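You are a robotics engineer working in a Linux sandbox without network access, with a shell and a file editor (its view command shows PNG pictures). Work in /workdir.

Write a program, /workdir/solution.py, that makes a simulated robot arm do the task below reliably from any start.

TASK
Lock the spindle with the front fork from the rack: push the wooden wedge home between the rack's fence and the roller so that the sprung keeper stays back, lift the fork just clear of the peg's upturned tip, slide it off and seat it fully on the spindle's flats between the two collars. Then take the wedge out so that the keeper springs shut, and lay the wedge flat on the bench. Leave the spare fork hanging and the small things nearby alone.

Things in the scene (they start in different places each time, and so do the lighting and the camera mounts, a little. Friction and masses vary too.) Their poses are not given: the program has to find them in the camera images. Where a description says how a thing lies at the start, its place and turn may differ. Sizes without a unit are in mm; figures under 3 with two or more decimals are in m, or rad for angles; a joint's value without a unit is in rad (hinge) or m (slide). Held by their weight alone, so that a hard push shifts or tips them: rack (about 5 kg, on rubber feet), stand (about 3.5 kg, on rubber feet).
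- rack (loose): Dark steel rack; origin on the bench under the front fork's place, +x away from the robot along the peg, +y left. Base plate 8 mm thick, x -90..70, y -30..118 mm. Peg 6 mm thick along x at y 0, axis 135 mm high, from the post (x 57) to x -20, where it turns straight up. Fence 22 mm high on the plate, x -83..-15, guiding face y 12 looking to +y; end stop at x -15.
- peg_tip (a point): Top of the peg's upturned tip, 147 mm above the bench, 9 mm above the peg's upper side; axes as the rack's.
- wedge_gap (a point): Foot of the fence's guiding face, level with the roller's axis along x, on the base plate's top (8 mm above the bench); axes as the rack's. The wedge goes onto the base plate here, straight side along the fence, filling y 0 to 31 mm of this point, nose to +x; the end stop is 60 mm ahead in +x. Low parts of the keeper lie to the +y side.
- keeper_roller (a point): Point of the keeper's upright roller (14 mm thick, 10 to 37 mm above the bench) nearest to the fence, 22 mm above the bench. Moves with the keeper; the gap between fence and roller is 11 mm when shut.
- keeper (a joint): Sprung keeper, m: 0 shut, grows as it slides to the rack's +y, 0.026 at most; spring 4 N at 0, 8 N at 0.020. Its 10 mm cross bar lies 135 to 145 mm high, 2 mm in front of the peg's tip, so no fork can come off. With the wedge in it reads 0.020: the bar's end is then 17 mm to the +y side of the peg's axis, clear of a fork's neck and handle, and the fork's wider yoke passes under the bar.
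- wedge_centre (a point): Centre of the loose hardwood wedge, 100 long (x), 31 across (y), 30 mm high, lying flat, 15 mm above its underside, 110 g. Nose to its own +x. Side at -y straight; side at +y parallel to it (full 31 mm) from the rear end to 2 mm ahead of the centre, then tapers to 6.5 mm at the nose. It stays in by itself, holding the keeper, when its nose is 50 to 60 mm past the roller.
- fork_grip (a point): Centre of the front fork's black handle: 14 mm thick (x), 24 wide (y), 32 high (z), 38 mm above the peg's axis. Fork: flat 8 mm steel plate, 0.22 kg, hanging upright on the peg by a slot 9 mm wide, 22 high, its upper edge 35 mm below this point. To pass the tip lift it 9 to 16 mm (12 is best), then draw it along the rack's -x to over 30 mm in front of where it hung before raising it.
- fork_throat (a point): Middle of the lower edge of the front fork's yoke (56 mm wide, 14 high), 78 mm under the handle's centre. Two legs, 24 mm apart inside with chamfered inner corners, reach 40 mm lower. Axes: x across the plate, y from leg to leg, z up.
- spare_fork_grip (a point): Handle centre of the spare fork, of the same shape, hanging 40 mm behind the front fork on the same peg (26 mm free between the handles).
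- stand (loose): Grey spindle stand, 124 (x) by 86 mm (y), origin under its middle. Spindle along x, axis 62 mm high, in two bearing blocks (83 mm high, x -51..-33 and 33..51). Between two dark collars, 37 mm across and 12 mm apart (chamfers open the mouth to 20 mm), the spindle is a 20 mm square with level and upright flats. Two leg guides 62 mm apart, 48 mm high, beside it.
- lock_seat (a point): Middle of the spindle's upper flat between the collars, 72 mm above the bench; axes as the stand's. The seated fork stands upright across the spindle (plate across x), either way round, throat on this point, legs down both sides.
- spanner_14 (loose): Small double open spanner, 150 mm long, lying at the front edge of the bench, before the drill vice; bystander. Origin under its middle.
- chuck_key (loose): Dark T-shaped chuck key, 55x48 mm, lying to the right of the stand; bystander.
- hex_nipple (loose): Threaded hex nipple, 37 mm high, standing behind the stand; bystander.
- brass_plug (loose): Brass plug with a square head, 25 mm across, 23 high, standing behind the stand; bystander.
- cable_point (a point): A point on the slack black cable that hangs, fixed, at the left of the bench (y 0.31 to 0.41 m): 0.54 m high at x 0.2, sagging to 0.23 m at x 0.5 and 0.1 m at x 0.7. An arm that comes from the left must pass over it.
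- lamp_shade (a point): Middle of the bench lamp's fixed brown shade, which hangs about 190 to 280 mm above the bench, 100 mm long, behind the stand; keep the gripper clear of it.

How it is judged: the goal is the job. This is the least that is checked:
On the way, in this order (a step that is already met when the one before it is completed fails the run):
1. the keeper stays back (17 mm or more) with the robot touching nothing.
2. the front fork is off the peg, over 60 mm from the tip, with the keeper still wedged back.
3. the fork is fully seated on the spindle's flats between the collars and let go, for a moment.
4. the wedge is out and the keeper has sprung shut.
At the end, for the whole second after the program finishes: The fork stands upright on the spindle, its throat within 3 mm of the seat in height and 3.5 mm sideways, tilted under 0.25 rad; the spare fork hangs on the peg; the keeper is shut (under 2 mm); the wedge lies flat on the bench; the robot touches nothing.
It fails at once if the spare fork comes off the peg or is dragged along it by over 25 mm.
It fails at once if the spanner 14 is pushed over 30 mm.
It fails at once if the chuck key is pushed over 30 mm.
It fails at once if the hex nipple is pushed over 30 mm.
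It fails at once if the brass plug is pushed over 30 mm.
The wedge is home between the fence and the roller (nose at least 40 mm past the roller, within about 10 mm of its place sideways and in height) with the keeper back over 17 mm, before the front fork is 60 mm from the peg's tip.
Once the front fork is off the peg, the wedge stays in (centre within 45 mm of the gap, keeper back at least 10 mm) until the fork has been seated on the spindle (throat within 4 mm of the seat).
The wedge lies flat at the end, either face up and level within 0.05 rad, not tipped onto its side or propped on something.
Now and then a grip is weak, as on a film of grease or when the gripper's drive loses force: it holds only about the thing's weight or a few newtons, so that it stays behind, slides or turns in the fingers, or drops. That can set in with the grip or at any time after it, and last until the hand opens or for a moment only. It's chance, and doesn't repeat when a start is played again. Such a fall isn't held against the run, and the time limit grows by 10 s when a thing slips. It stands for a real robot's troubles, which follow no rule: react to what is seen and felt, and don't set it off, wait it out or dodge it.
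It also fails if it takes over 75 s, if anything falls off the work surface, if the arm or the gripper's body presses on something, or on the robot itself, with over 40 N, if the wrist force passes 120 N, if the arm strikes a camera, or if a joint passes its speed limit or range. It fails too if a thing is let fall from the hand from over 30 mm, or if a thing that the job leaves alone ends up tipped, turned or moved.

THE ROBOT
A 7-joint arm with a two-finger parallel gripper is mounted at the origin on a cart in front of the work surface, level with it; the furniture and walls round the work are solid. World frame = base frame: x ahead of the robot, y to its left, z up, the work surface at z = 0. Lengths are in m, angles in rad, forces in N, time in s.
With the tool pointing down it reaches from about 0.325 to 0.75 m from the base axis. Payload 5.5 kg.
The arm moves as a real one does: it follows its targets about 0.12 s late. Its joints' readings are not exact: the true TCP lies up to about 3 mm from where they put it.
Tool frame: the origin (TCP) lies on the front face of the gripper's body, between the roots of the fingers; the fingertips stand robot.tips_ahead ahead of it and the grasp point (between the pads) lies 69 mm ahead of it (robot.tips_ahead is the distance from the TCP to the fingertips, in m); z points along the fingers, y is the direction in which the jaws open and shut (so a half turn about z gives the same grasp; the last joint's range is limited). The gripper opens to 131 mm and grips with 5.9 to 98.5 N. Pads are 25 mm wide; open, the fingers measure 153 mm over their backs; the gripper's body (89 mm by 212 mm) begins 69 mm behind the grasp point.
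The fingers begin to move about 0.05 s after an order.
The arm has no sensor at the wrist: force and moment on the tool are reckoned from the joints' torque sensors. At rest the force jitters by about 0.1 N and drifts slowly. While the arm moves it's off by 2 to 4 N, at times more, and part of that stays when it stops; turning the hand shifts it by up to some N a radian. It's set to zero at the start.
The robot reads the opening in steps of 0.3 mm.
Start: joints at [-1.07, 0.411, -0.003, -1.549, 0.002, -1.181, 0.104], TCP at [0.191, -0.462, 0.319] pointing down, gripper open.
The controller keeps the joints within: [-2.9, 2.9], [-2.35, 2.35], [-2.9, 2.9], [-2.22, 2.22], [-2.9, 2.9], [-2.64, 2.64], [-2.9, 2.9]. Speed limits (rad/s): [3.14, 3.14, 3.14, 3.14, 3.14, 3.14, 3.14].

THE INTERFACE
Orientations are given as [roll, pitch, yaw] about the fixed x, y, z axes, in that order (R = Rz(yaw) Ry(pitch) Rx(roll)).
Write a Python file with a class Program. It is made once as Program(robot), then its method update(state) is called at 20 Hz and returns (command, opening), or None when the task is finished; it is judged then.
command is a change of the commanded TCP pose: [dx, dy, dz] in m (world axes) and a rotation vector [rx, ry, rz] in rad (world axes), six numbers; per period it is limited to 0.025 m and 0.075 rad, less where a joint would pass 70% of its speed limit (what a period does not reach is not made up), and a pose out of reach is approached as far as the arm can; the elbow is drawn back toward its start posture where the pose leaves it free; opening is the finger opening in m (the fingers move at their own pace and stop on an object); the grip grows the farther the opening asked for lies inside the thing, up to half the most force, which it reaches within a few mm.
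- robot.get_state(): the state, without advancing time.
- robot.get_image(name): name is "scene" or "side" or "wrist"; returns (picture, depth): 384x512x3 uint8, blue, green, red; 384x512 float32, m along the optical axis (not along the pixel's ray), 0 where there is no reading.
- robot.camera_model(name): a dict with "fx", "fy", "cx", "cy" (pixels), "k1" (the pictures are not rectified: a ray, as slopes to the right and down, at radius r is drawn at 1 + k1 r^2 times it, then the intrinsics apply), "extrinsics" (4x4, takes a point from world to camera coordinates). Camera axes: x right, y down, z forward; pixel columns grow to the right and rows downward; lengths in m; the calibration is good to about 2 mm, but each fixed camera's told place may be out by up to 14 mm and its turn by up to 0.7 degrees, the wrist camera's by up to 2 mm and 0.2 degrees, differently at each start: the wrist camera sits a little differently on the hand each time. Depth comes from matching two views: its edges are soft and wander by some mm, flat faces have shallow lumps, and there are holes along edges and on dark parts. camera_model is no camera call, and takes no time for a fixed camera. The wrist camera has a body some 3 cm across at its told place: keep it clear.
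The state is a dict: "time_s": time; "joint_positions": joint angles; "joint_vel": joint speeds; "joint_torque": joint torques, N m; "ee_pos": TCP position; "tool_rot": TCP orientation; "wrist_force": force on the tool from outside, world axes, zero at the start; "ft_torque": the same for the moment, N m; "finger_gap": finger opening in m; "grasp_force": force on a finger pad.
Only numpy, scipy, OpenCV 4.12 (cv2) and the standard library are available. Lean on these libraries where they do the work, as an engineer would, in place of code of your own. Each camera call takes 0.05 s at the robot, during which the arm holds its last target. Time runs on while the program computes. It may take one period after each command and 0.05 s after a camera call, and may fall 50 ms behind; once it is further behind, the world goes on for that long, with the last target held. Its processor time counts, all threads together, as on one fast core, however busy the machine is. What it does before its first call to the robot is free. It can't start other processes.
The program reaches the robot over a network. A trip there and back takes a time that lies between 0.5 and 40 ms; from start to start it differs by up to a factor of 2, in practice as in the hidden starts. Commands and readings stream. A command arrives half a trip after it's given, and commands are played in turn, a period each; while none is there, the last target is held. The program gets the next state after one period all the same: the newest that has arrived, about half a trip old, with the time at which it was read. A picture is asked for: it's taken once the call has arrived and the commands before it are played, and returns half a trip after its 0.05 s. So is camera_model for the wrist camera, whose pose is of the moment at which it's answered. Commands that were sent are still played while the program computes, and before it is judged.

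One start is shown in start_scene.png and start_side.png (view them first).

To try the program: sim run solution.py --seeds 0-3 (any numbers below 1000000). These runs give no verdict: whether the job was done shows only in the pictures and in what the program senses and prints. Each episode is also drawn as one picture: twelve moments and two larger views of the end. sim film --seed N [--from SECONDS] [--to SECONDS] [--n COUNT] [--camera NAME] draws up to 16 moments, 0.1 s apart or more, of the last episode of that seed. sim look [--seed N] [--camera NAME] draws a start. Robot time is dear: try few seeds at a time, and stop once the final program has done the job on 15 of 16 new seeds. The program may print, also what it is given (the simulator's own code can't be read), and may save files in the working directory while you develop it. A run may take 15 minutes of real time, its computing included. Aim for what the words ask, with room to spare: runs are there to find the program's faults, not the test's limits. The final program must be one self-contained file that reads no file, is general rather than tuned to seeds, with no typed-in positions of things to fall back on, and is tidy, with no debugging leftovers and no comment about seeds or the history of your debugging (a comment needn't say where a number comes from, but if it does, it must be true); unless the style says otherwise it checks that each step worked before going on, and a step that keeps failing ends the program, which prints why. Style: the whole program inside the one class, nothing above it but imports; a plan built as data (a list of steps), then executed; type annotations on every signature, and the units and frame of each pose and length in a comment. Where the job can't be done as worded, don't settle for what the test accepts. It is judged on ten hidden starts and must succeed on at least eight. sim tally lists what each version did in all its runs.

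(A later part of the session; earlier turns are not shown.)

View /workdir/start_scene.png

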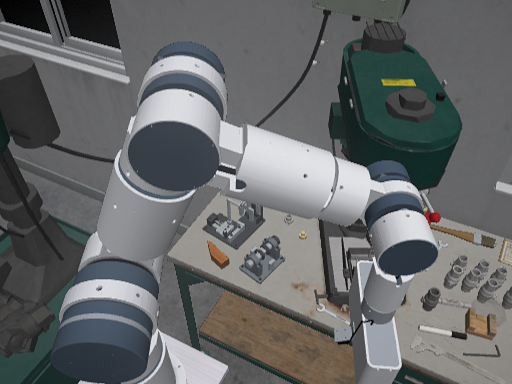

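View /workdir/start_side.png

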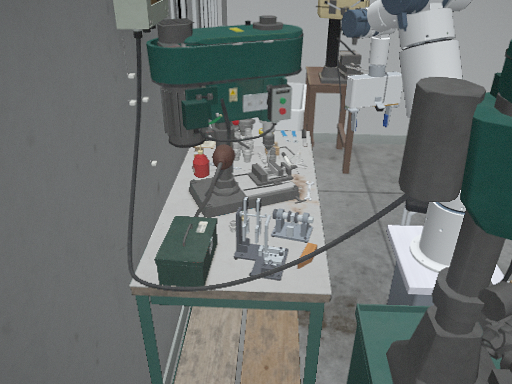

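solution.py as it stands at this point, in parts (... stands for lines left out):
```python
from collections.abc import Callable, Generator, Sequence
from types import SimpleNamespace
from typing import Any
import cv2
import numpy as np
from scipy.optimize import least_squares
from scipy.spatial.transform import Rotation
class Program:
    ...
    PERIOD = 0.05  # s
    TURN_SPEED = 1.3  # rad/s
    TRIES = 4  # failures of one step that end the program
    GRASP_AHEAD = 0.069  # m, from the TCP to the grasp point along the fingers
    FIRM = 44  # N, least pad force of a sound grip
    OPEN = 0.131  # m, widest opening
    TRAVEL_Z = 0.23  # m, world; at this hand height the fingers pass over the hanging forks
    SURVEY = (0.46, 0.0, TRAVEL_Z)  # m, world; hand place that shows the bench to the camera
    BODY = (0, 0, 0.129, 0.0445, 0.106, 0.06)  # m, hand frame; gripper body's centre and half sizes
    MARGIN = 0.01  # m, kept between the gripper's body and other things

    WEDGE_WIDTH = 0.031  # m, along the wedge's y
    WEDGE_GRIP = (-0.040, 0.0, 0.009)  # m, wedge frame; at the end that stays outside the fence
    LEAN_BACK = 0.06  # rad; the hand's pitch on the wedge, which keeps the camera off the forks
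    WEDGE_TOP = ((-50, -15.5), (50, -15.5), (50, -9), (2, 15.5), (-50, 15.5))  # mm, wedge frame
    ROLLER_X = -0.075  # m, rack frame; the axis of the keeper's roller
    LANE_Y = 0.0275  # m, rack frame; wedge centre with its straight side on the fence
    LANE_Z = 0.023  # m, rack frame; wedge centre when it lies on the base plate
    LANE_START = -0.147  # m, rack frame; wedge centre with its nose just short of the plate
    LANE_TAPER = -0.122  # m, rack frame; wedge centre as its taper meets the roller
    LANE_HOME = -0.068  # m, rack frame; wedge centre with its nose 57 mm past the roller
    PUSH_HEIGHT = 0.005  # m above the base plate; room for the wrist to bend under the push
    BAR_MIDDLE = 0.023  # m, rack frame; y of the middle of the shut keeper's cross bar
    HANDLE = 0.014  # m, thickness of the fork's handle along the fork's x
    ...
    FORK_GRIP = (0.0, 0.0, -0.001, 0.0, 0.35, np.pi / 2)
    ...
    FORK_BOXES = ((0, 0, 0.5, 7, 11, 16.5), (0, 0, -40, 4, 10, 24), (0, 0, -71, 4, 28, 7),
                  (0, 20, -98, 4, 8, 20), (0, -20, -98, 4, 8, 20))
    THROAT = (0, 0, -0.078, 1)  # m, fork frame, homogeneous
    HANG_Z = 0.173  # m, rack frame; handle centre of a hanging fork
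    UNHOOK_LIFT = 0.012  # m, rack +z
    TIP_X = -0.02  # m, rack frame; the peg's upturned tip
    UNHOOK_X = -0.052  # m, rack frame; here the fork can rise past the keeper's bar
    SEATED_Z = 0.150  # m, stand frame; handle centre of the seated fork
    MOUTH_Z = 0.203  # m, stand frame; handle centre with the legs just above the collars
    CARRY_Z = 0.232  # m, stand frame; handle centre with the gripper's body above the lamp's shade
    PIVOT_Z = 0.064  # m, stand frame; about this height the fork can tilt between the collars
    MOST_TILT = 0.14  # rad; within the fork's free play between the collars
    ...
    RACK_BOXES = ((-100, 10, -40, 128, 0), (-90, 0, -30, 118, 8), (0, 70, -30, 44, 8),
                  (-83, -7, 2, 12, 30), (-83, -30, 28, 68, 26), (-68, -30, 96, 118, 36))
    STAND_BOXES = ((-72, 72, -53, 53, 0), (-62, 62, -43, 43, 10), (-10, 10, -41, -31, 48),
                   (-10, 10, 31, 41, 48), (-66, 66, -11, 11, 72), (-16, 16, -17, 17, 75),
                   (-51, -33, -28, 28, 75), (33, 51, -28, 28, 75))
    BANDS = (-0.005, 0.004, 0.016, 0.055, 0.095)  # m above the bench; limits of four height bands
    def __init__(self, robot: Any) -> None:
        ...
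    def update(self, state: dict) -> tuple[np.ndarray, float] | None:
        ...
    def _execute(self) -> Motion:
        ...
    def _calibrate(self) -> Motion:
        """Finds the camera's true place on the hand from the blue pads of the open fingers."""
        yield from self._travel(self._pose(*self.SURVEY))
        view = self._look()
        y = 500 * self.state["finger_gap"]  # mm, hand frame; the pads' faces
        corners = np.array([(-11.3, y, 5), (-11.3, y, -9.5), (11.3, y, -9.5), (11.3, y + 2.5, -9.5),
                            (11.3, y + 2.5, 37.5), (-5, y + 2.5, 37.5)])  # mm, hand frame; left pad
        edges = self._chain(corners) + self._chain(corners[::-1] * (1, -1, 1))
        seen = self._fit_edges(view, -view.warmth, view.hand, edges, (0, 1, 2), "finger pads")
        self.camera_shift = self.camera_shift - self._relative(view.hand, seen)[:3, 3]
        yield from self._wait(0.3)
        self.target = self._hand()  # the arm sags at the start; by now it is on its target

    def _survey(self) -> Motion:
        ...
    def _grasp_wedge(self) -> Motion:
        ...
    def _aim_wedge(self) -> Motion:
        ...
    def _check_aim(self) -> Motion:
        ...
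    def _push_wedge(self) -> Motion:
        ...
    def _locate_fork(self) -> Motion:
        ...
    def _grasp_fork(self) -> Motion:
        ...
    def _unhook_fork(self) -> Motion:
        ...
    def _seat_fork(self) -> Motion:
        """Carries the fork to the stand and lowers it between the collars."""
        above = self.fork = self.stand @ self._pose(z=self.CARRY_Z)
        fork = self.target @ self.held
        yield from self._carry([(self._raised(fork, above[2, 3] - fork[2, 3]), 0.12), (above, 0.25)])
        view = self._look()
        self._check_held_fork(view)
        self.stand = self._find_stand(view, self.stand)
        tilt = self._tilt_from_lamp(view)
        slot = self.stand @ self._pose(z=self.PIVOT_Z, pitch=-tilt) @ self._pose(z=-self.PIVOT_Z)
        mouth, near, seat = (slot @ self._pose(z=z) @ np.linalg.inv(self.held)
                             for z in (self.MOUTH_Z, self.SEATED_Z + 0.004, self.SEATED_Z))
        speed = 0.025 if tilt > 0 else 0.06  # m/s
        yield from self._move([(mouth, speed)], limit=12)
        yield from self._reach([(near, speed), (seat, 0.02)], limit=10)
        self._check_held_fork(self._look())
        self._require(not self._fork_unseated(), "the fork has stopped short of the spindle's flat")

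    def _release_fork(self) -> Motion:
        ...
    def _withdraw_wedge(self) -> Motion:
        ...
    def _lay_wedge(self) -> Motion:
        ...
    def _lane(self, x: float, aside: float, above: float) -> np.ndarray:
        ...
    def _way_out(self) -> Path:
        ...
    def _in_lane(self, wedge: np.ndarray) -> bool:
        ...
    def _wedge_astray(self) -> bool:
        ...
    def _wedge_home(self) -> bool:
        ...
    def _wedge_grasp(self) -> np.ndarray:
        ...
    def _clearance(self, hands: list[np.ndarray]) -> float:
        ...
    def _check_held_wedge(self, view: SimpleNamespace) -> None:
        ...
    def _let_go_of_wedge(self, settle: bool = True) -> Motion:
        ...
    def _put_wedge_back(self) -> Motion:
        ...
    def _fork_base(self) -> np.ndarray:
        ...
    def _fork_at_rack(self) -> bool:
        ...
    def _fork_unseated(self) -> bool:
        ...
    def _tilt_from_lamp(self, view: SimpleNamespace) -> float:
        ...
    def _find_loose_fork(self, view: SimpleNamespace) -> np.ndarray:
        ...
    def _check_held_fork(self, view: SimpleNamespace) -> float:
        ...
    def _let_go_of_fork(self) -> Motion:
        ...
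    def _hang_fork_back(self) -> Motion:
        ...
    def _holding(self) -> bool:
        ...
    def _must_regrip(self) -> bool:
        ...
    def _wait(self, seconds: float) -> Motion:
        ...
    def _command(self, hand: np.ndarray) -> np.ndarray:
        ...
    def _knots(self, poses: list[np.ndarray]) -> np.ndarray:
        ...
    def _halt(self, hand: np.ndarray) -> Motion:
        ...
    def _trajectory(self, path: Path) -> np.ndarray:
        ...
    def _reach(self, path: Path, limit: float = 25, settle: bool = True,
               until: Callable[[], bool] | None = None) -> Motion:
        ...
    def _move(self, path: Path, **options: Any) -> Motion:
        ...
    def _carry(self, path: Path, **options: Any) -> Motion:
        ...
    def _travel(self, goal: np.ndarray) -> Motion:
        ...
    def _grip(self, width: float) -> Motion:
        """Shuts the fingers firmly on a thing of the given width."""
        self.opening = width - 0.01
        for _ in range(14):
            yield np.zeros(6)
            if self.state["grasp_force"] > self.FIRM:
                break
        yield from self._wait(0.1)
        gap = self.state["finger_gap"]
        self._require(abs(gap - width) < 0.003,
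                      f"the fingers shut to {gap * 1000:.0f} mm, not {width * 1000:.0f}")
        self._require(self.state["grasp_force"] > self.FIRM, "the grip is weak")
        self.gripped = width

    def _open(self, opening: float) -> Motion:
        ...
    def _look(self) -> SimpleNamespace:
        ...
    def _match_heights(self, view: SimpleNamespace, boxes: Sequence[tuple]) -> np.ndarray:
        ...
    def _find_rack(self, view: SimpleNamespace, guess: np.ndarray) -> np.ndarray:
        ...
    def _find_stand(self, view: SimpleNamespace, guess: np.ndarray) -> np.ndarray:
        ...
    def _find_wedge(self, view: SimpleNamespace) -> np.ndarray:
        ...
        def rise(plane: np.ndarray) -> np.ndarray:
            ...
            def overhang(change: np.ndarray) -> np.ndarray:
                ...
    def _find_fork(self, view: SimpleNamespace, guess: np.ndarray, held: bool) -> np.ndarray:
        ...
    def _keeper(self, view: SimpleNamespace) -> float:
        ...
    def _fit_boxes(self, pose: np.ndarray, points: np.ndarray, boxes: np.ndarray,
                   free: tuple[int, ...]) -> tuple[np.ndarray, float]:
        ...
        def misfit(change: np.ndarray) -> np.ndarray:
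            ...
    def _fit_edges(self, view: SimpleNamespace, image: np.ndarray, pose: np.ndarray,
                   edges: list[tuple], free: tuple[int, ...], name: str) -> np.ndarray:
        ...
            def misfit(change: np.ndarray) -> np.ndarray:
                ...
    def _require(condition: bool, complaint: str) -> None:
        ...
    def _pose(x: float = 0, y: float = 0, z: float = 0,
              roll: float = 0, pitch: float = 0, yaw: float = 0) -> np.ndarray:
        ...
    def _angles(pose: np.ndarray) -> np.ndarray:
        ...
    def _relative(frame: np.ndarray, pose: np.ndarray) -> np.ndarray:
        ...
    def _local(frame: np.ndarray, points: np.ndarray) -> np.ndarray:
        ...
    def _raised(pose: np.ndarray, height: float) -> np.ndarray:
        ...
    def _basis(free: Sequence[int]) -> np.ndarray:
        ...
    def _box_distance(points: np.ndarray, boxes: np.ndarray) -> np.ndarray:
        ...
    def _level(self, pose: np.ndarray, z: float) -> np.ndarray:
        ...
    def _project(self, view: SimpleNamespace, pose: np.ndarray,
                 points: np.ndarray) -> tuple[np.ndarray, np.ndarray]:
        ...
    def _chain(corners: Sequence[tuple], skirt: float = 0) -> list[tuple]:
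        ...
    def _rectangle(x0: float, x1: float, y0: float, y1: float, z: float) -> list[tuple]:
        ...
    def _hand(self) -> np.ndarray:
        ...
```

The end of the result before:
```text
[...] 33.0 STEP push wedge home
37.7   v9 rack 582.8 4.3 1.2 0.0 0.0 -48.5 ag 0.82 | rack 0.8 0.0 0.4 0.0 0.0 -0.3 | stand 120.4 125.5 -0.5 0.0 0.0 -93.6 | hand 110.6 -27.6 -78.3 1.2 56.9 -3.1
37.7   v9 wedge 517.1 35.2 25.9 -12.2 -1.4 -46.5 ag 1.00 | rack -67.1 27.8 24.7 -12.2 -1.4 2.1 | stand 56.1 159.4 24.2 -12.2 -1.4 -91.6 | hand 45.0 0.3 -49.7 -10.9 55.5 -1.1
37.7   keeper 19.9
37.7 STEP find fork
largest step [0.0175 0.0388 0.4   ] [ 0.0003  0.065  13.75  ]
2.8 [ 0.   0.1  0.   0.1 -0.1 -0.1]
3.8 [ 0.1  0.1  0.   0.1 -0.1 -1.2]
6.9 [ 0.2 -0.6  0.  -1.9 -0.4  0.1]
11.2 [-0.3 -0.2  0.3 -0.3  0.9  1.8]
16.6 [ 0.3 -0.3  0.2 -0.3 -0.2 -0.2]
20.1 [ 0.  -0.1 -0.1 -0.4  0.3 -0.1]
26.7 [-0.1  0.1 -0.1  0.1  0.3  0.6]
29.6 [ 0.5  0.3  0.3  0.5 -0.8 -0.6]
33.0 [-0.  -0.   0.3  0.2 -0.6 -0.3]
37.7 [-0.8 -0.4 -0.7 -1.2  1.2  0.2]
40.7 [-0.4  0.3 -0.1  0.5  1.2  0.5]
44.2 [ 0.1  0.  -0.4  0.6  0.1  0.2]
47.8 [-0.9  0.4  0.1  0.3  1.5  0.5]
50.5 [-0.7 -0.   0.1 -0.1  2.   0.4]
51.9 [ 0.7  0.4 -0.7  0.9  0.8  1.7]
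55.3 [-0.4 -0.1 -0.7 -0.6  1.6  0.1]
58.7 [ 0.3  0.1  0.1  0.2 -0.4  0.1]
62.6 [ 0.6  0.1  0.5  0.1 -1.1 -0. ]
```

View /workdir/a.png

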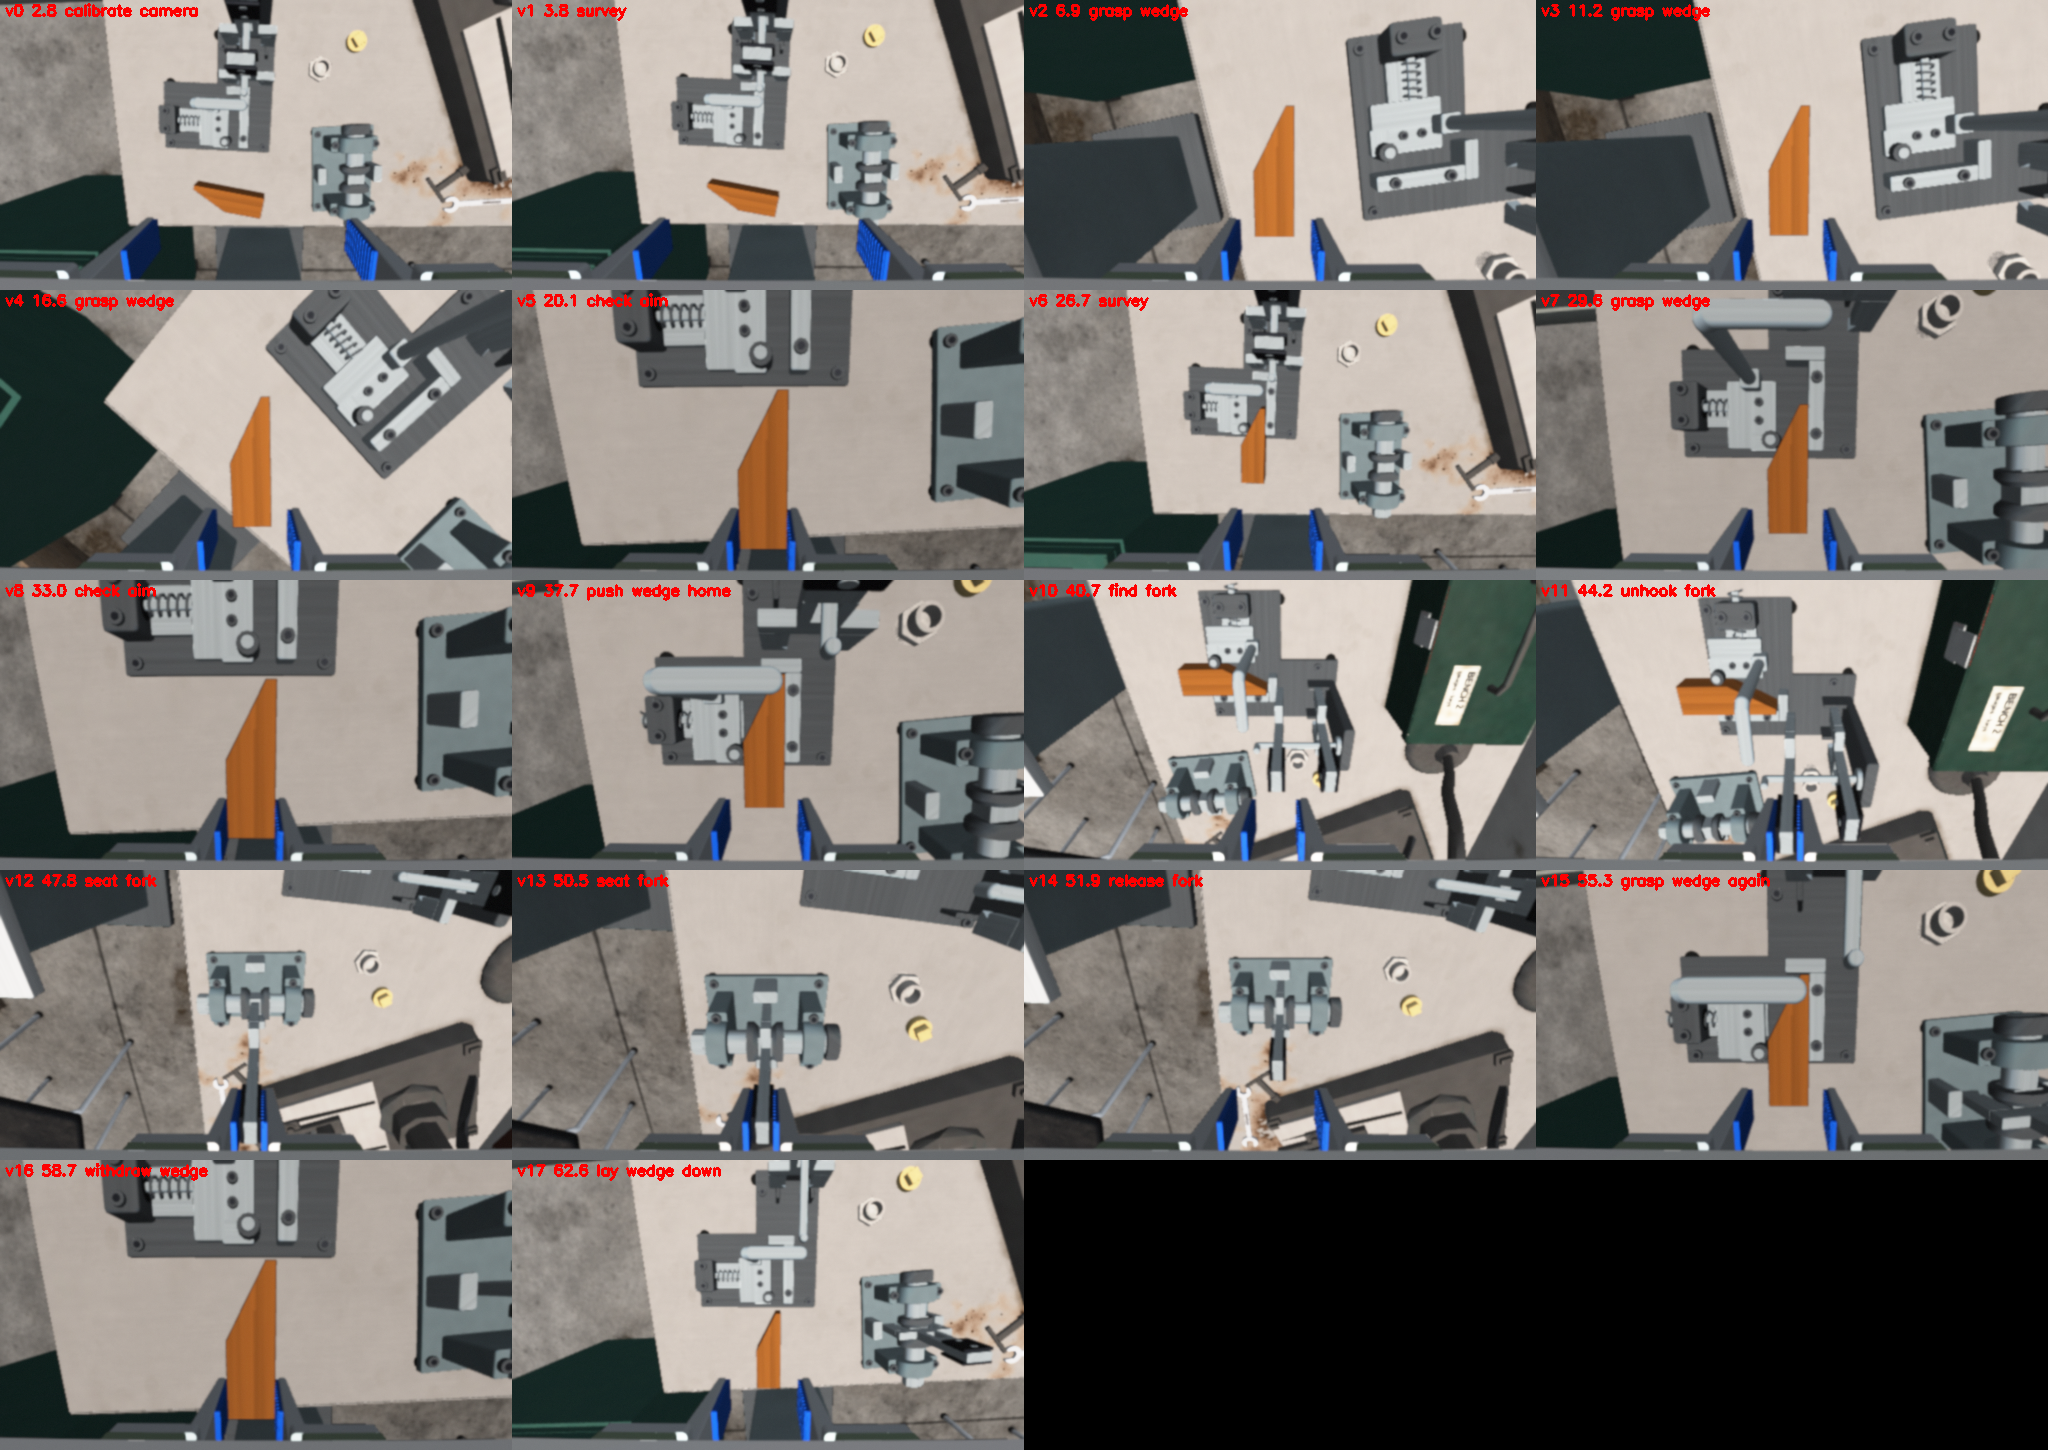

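```bash
cd /workdir && python3 - <<'EOF'
s=open('solution.py').read()
def rep(a,b):
    global s
    assert s.count(a)==1,(a,s.count(a))
    s=s.replace(a,b)
rep("SURVEY = (0.46, 0.0, TRAVEL_Z)","SURVEY = (0.47, -0.005, 0.24)")
rep("[(self._raised(fork, above[2, 3] - fork[2, 3]), 0.12), (above, 0.25)]","[(fork @ self._pose(z=above[2, 3] - fork[2, 3]), 0.12), (above, 0.25)]")
rep("        yield from self._wait(0.3)\n        self.target = self._hand()  # the arm sags","        yield from self._wait(0.1)\n        self.target = self._hand()  # the arm sags")
open('solution.py','w').write(s)
EOF
awk 'length>110{print FILENAME": "FNR": "length}' solution.py; sed -n 1,295p solution.py; python3 - <<'EOF'
import ast,re
s=open('/workdir/solution.py').read();t=ast.parse(s)
print([type(n).__name__ for n in t.body])
for n in ast.walk(t):
    if isinstance(n,ast.FunctionDef):
        if n.returns is None or any(a.annotation is None for a in n.args.args if a.arg!='self'): print('unannotated',n.name)
        if n.name.startswith('_') and n.name!='__init__' and len(re.findall(r'\b%s\b'%n.name,s))<2: print('unused',n.name)
for c in set(re.findall(r'^    ([A-Z_]+) =',s,re.M)):
    if len(re.findall(r'\b%s\b'%c,s))<2: print('unused',c)
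EOF
```

```text
from collections.abc import Callable, Generator, Sequence
from types import SimpleNamespace
from typing import Any

import cv2
import numpy as np
from scipy.optimize import least_squares
from scipy.spatial.transform import Rotation


class Program:
    """Wedges the keeper back, seats the front fork on the spindle, and lays the wedge down.

    Units: m, rad, N and s, except where a comment says mm or px. A pose is a 4x4 matrix, in
    the world frame as the joint readings give it unless another frame is named.
    Frames: rack and stand as in the task; wedge at its centre, nose to +x; fork at its
    handle's centre, x across the plate, z up; hand at the grasp point, x toward the wrist
    camera, y along the jaws' travel, z toward the wrist (unturned, it points straight down).
    A length in a line of code is in the frame of the pose that it is added to or taken from.
    """

    Motion = Generator[np.ndarray, None, Any]  # yields one six-number command per period
    Path = list[tuple[np.ndarray, float]]  # world poses to pass, each with the speed (m/s) toward it

    PERIOD = 0.05  # s
    TURN_SPEED = 1.3  # rad/s
    TRIES = 4  # failures of one step that end the program
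    GRASP_AHEAD = 0.069  # m, from the TCP to the grasp point along the fingers
    FIRM = 44  # N, least pad force of a sound grip
    OPEN = 0.131  # m, widest opening
    TRAVEL_Z = 0.23  # m, world; at this hand height the fingers pass over the hanging forks
    SURVEY = (0.47, -0.005, 0.24)  # m, world; hand place that shows the bench to the camera
    BODY = (0, 0, 0.129, 0.0445, 0.106, 0.06)  # m, hand frame; gripper body's centre and half sizes
    MARGIN = 0.01  # m, kept between the gripper's body and other things

    WEDGE_WIDTH = 0.031  # m, along the wedge's y
    WEDGE_GRIP = (-0.040, 0.0, 0.009)  # m, wedge frame; at the end that stays outside the fence
    LEAN_BACK = 0.06  # rad; the hand's pitch on the wedge, which keeps the camera off the forks
    WEDGE_TOP = ((-50, -15.5), (50, -15.5), (50, -9), (2, 15.5), (-50, 15.5))  # mm, wedge frame
    ROLLER_X = -0.075  # m, rack frame; the axis of the keeper's roller
    LANE_Y = 0.0275  # m, rack frame; wedge centre with its straight side on the fence
    LANE_Z = 0.023  # m, rack frame; wedge centre when it lies on the base plate
    LANE_START = -0.147  # m, rack frame; wedge centre with its nose just short of the plate
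    LANE_TAPER = -0.122  # m, rack frame; wedge centre as its taper meets the roller
    LANE_HOME = -0.068  # m, rack frame; wedge centre with its nose 57 mm past the roller
    PUSH_HEIGHT = 0.005  # m above the base plate; room for the wrist to bend under the push
    BAR_MIDDLE = 0.023  # m, rack frame; y of the middle of the shut keeper's cross bar

    HANDLE = 0.014  # m, thickness of the fork's handle along the fork's x
    # m and rad, fork frame; the gripper's long side along x, leaning left from the drill and the lamp's neck
    FORK_GRIP = (0.0, 0.0, -0.001, 0.0, 0.35, np.pi / 2)
    # mm, fork frame; centres and half sizes of the handle, the neck, the yoke and the legs
    FORK_BOXES = ((0, 0, 0.5, 7, 11, 16.5), (0, 0, -40, 4, 10, 24), (0, 0, -71, 4, 28, 7),
                  (0, 20, -98, 4, 8, 20), (0, -20, -98, 4, 8, 20))
    THROAT = (0, 0, -0.078, 1)  # m, fork frame, homogeneous
    HANG_Z = 0.173  # m, rack frame; handle centre of a hanging fork
    UNHOOK_LIFT = 0.012  # m, rack +z
    TIP_X = -0.02  # m, rack frame; the peg's upturned tip
    UNHOOK_X = -0.052  # m, rack frame; here the fork can rise past the keeper's bar
    SEATED_Z = 0.150  # m, stand frame; handle centre of the seated fork
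    MOUTH_Z = 0.203  # m, stand frame; handle centre with the legs just above the collars
    CARRY_Z = 0.232  # m, stand frame; handle centre with the gripper's body above the lamp's shade
    PIVOT_Z = 0.064  # m, stand frame; about this height the fork can tilt between the collars
    MOST_TILT = 0.14  # rad; within the fork's free play between the collars

    # Seen from above, as (x0, x1, y0, y1, height) in mm in the thing's frame; later boxes on top.
    RACK_BOXES = ((-100, 10, -40, 128, 0), (-90, 0, -30, 118, 8), (0, 70, -30, 44, 8),
                  (-83, -7, 2, 12, 30), (-83, -30, 28, 68, 26), (-68, -30, 96, 118, 36))
    STAND_BOXES = ((-72, 72, -53, 53, 0), (-62, 62, -43, 43, 10), (-10, 10, -41, -31, 48),
                   (-10, 10, 31, 41, 48), (-66, 66, -11, 11, 72), (-16, 16, -17, 17, 75),
                   (-51, -33, -28, 28, 75), (33, 51, -28, 28, 75))
    BANDS = (-0.005, 0.004, 0.016, 0.055, 0.095)  # m above the bench; limits of four height bands

    def __init__(self, robot: Any) -> None:
        self.robot = robot
        # Each step: name, action, when it is needed (None: always), what to do at once if it
        # fails, and the step at which to resume then.
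        self.plan = [
            ("calibrate camera", self._calibrate, None, None, "calibrate camera"),
            ("survey", self._survey, None, None, "survey"),
            ("grasp wedge", self._grasp_wedge, None, self._put_wedge_back, "grasp wedge"),
            ("aim wedge", self._aim_wedge, self._wedge_astray, self._put_wedge_back, "grasp wedge"),
            ("check aim", self._check_aim, self._wedge_astray, self._put_wedge_back, "survey"),
            ("push wedge home", self._push_wedge, None, self._put_wedge_back, "survey"),
            ("find fork", self._locate_fork, None, None, "find fork"),
            ("grasp fork", self._grasp_fork, self._fork_unseated, self._let_go_of_fork, "find fork"),
            ("unhook fork", self._unhook_fork, self._fork_at_rack, self._hang_fork_back, "find fork"),
            ("seat fork", self._seat_fork, self._holding, None, "seat fork"),
            ("release fork", self._release_fork, None, None, "find fork"),
            ("grasp wedge again", self._grasp_wedge, None, self._put_wedge_back, "grasp wedge again"),
            ("withdraw wedge", self._withdraw_wedge, None, self._put_wedge_back, "grasp wedge again"),
            ("lay wedge down", self._lay_wedge, None, self._put_wedge_back, "grasp wedge again"),
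        ]
        self.state = robot.get_state()
        self.target = self._hand()  # m, world; commanded hand pose
        self.opening = self.OPEN  # m, commanded
        self.camera_shift = np.zeros(3)  # m, hand frame; true camera place less the told one
        self.rays: np.ndarray | None = None  # per pixel, camera frame, scaled to z = 1
        self.rack = self.stand = self.fork = np.eye(4)  # m, world; latest known poses
        self.wedge: np.ndarray | None = None  # m, world; latest known pose, None while it is lost
        self.held = np.eye(4)  # m, hand frame; pose of the held thing
        self.gripped: float | None = None  # m, width of the thing in the fingers
        self.tare = np.zeros(3)  # N, world; force reading at the last picture or release
        self.commands = self._execute()

    def update(self, state: dict) -> tuple[np.ndarray, float] | None:
        self.state = state
        command = next(self.commands, None)
        return None if command is None else (command, self.opening)

    def _execute(self) -> Motion:
        """Runs the plan; a step fails by raising RuntimeError."""
        names = [name for name, *_ in self.plan]
        failures = dict.fromkeys(names, 0)
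        index = 0
        while index < len(self.plan):
            name, action, needed, recovery, fallback = self.plan[index]
            try:
                if needed is None or needed():
                    yield from action()
                index += 1
            except RuntimeError as error:
                failures[name] += 1
                print(f"{self.state['time_s']:.1f} s: '{name}' failed: {error}")
                if recovery is not None:
                    yield from recovery()
                if failures[name] >= self.TRIES:
                    print(f"Giving up: '{name}' failed {self.TRIES} times.")
                    return
                index = names.index(fallback)
        print(f"Done after {self.state['time_s']:.1f} s.")

    # ---------------------------------------------------------------- steps

    def _calibrate(self) -> Motion:
        """Finds the camera's true place on the hand from the blue pads of the open fingers."""
        yield from self._travel(self._pose(*self.SURVEY))
        view = self._look()
        y = 500 * self.state["finger_gap"]  # mm, hand frame; the pads' faces
        corners = np.array([(-11.3, y, 5), (-11.3, y, -9.5), (11.3, y, -9.5), (11.3, y + 2.5, -9.5),
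                            (11.3, y + 2.5, 37.5), (-5, y + 2.5, 37.5)])  # mm, hand frame; left pad
        edges = self._chain(corners) + self._chain(corners[::-1] * (1, -1, 1))
        seen = self._fit_edges(view, -view.warmth, view.hand, edges, (0, 1, 2), "finger pads")
        self.camera_shift = self.camera_shift - self._relative(view.hand, seen)[:3, 3]
        yield from self._wait(0.1)
        self.target = self._hand()  # the arm sags at the start; by now it is on its target

    def _survey(self) -> Motion:
        """Finds the rack, the stand and the wedge from above the bench."""
        yield from self._travel(self._pose(*self.SURVEY))
        view = self._look()
        self.rack = self._find_rack(view, self._match_heights(view, self.RACK_BOXES))
        self.stand = self._find_stand(view, self._match_heights(view, self.STAND_BOXES))
        self.wedge = self._find_wedge(view)
        self.fork = self.rack @ self._pose(z=self.HANG_Z)

    def _grasp_wedge(self) -> Motion:
        """Grips the wedge's rear end, wherever it lies."""
        if self.wedge is None:
            yield from self._travel(self._pose(*self.SURVEY))
            self.wedge = self._find_wedge(self._look())
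        self.opening = self.WEDGE_WIDTH + 0.018
        yield from self._travel(self._raised(self._wedge_grasp(), 0.04))
        self.wedge = None
        self.wedge = self._find_wedge(self._look())
        grasp = self._wedge_grasp()
        yield from self._move([(self._raised(grasp, 0.03), 0.06), (grasp, 0.08)])
        yield from self._grip(self.WEDGE_WIDTH)
        wedge = self._relative(self._hand(), self.wedge)
        self.held = self._pose(wedge[0, 3], 0, wedge[2, 3], pitch=self._angles(wedge)[1])

    def _aim_wedge(self) -> Motion:
        """Carries the wedge, low, to the mouth of the gap."""
        hand = self._lane(self.LANE_START, 0.002, self.PUSH_HEIGHT) @ np.linalg.inv(self.held)
        if self._in_lane(self.wedge):
            path = self._way_out()
        else:
            lifted = self._raised(self.target, max(hand[2, 3] - self.target[2, 3], 0.002))
            unturned = lifted.copy()
            unturned[:2, 3] = hand[:2, 3]
            path = [(lifted, 0.05), (unturned, 0.15)]
        yield from self._move(path + [(hand, 0.1)], limit=30)

    def _check_aim(self) -> Motion:
        """Measures the rack and the held wedge in one picture."""
        yield from self._wait(self.PERIOD)
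        view = self._look()
        self.rack = self._find_rack(view, self.rack)
        self._check_held_wedge(view)

    def _push_wedge(self) -> Motion:
        """Pushes the wedge along the fence, lets go, and checks that the keeper stays back."""
        x = self._relative(self.rack, self.wedge)[0, 3]
        height = self.PUSH_HEIGHT
        if x < self.LANE_TAPER:
            entry = [(self._lane(x, 0.002, height), 0.01), (self._lane(self.LANE_TAPER, 0.002, height), 0.04)]
            yield from self._carry(entry, limit=15, settle=False)
        # The arm gives by several mm under the push: aim beyond home, and stop on getting there.
        push = [(self._lane(self.LANE_HOME, 0.0005, height), 0.045),
                (self._lane(self.LANE_HOME + 0.025, 0.0005, height), 0.02)]
        yield from self._carry(push, limit=40, until=self._wedge_home)
        yield from self._carry([(self._lane(self.LANE_HOME, 0.0003, 0.001), 0.03)], settle=False)
        self.wedge = self._lane(self.LANE_HOME, 0, 0)
        yield from self._let_go_of_wedge()
        view = self._look()
        self.wedge = None
        self.rack = self._find_rack(view, self.rack)
        self.wedge = self._find_wedge(view)
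        x, _, z = self._relative(self.rack, self.wedge)[:3, 3]
        past = x + 0.05 - self.ROLLER_X
        self._require(z < self.LANE_Z + 0.006, "the wedge has ridden up in the gap")
        self._require(past > 0.051, f"the nose is only {past * 1000:.0f} mm past the roller")
        keeper = self._keeper(view)
        self._require(keeper > 0.017, f"the keeper is only {keeper * 1000:.0f} mm back")

    def _locate_fork(self) -> Motion:
        """Finds the front fork on the peg or, if it has been taken there, on the spindle."""
        self.opening = self.HANDLE + 0.014
        yield from self._travel(self._fork_base() @ self._pose(z=self.TRAVEL_Z) @ self._pose(*self.FORK_GRIP))
        view = self._look()
        if self._fork_at_rack():
            self.rack = self._find_rack(view, self.rack)
        self.fork = self._find_loose_fork(view)

    def _grasp_fork(self) -> Motion:
        """Grips the fork's handle by its broad faces."""
        grasp = self.fork @ self._pose(*self.FORK_GRIP)
        yield from self._move([(self._raised(grasp, 0.04), 0.04), (grasp, 0.07)], limit=12)
        yield from self._grip(self.HANDLE)
        self.held = np.linalg.inv(self._pose(*self.FORK_GRIP))

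    def _unhook_fork(self) -> Motion:
        """Lifts the fork just clear of the peg's tip and draws it off toward the robot."""
        x, _, z = self._relative(self.rack, self.fork)[:3, 3]
        z += self.UNHOOK_LIFT
        yield from self._carry([(self.rack @ self._pose(x, 0, z), 0.03)], limit=14)
        slip = self._check_held_fork(self._look())
        self._require(slip < 0.002, f"the fork slid {slip * 1000:.0f} mm in the fingers")
        off = [(self.rack @ self._pose(self.UNHOOK_X, 0, z) @ np.linalg.inv(self.held), 0.06)]
        trouble = yield from self._reach(off, limit=12, settle=False)
        if trouble is not None:
            # Once the tip has entered the slot, going on is safer than threading the fork back.
            x = self._relative(self.rack, self._hand() @ self.held)[0, 3]
            self._require(self._holding() and x < self.TIP_X, trouble)
            yield from self._move(off, limit=20, settle=False)

    def _seat_fork(self) -> Motion:
        """Carries the fork to the stand and lowers it between the collars."""
        above = self.fork = self.stand @ self._pose(z=self.CARRY_Z)
        fork = self.target @ self.held
        yield from self._carry([(fork @ self._pose(z=above[2, 3] - fork[2, 3]), 0.12), (above, 0.25)])
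        view = self._look()
        self._check_held_fork(view)
        self.stand = self._find_stand(view, self.stand)
        tilt = self._tilt_from_lamp(view)
        slot = self.stand @ self._pose(z=self.PIVOT_Z, pitch=-tilt) @ self._pose(z=-self.PIVOT_Z)
        mouth, near, seat = (slot @ self._pose(z=z) @ np.linalg.inv(self.held)
                             for z in (self.MOUTH_Z, self.SEATED_Z + 0.004, self.SEATED_Z))
        speed = 0.025 if tilt > 0 else 0.06  # m/s
        yield from self._move([(mouth, speed)], limit=12)
        yield from self._reach([(near, speed), (seat, 0.02)], limit=10)
        self._check_held_fork(self._look())
        self._require(not self._fork_unseated(), "the fork has stopped short of the spindle's flat")

    def _release_fork(self) -> Motion:
        """Lets go, and checks that the fork stands seated by itself."""
        yield from self._let_go_of_fork()
        self.fork = self._find_loose_fork(self._look())
        self._require(not self._fork_unseated(), "the fork does not stand on the spindle's flat")

    def _withdraw_wedge(self) -> Motion:
        """Draws the wedge back along the fence until it is clear of the base plate."""
        yield from self._move(self._way_out(), limit=35)
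        self._check_held_wedge(self._look())

    def _lay_wedge(self) -> Motion:
        """Lays the wedge on the bench in front of the rack, and checks it and the keeper."""
        hands = [self._lane(self.LANE_START, aside, -0.008) @ np.linalg.inv(self.held)
                 for aside in np.arange(0, 0.06, 0.005)]
        hand = hands[np.argmax([self._clearance([pose]) for pose in hands])]
        yield from self._move([(self._raised(hand, 0.01), 0.1)], settle=False)
        yield from self._reach([(hand, 0.03)], limit=8)
        self.wedge = hand @ self.held
        yield from self._let_go_of_wedge(settle=False)
        yield from self._move([(self.target @ self._pose(z=0.05), 0.3), (self._lane(-0.13, 0, 0.18), 0.3)])
        view = self._look()
        self.wedge = None
        self.wedge = self._find_wedge(view)
        flat = self.wedge[2, 3] - view.floor < 0.0175 and abs(self._angles(self.wedge)[1]) < 0.035
        self._require(flat, "the wedge does not lie flat on the bench")
        keeper = self._keeper(view)
        self._require(keeper < 0.003, f"the keeper is still {keeper * 1000:.0f} mm open")

    # ---------------------------------------------------------------- wedge

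['ImportFrom', 'ImportFrom', 'ImportFrom', 'Import', 'Import', 'ImportFrom', 'ImportFrom', 'ClassDef']
```

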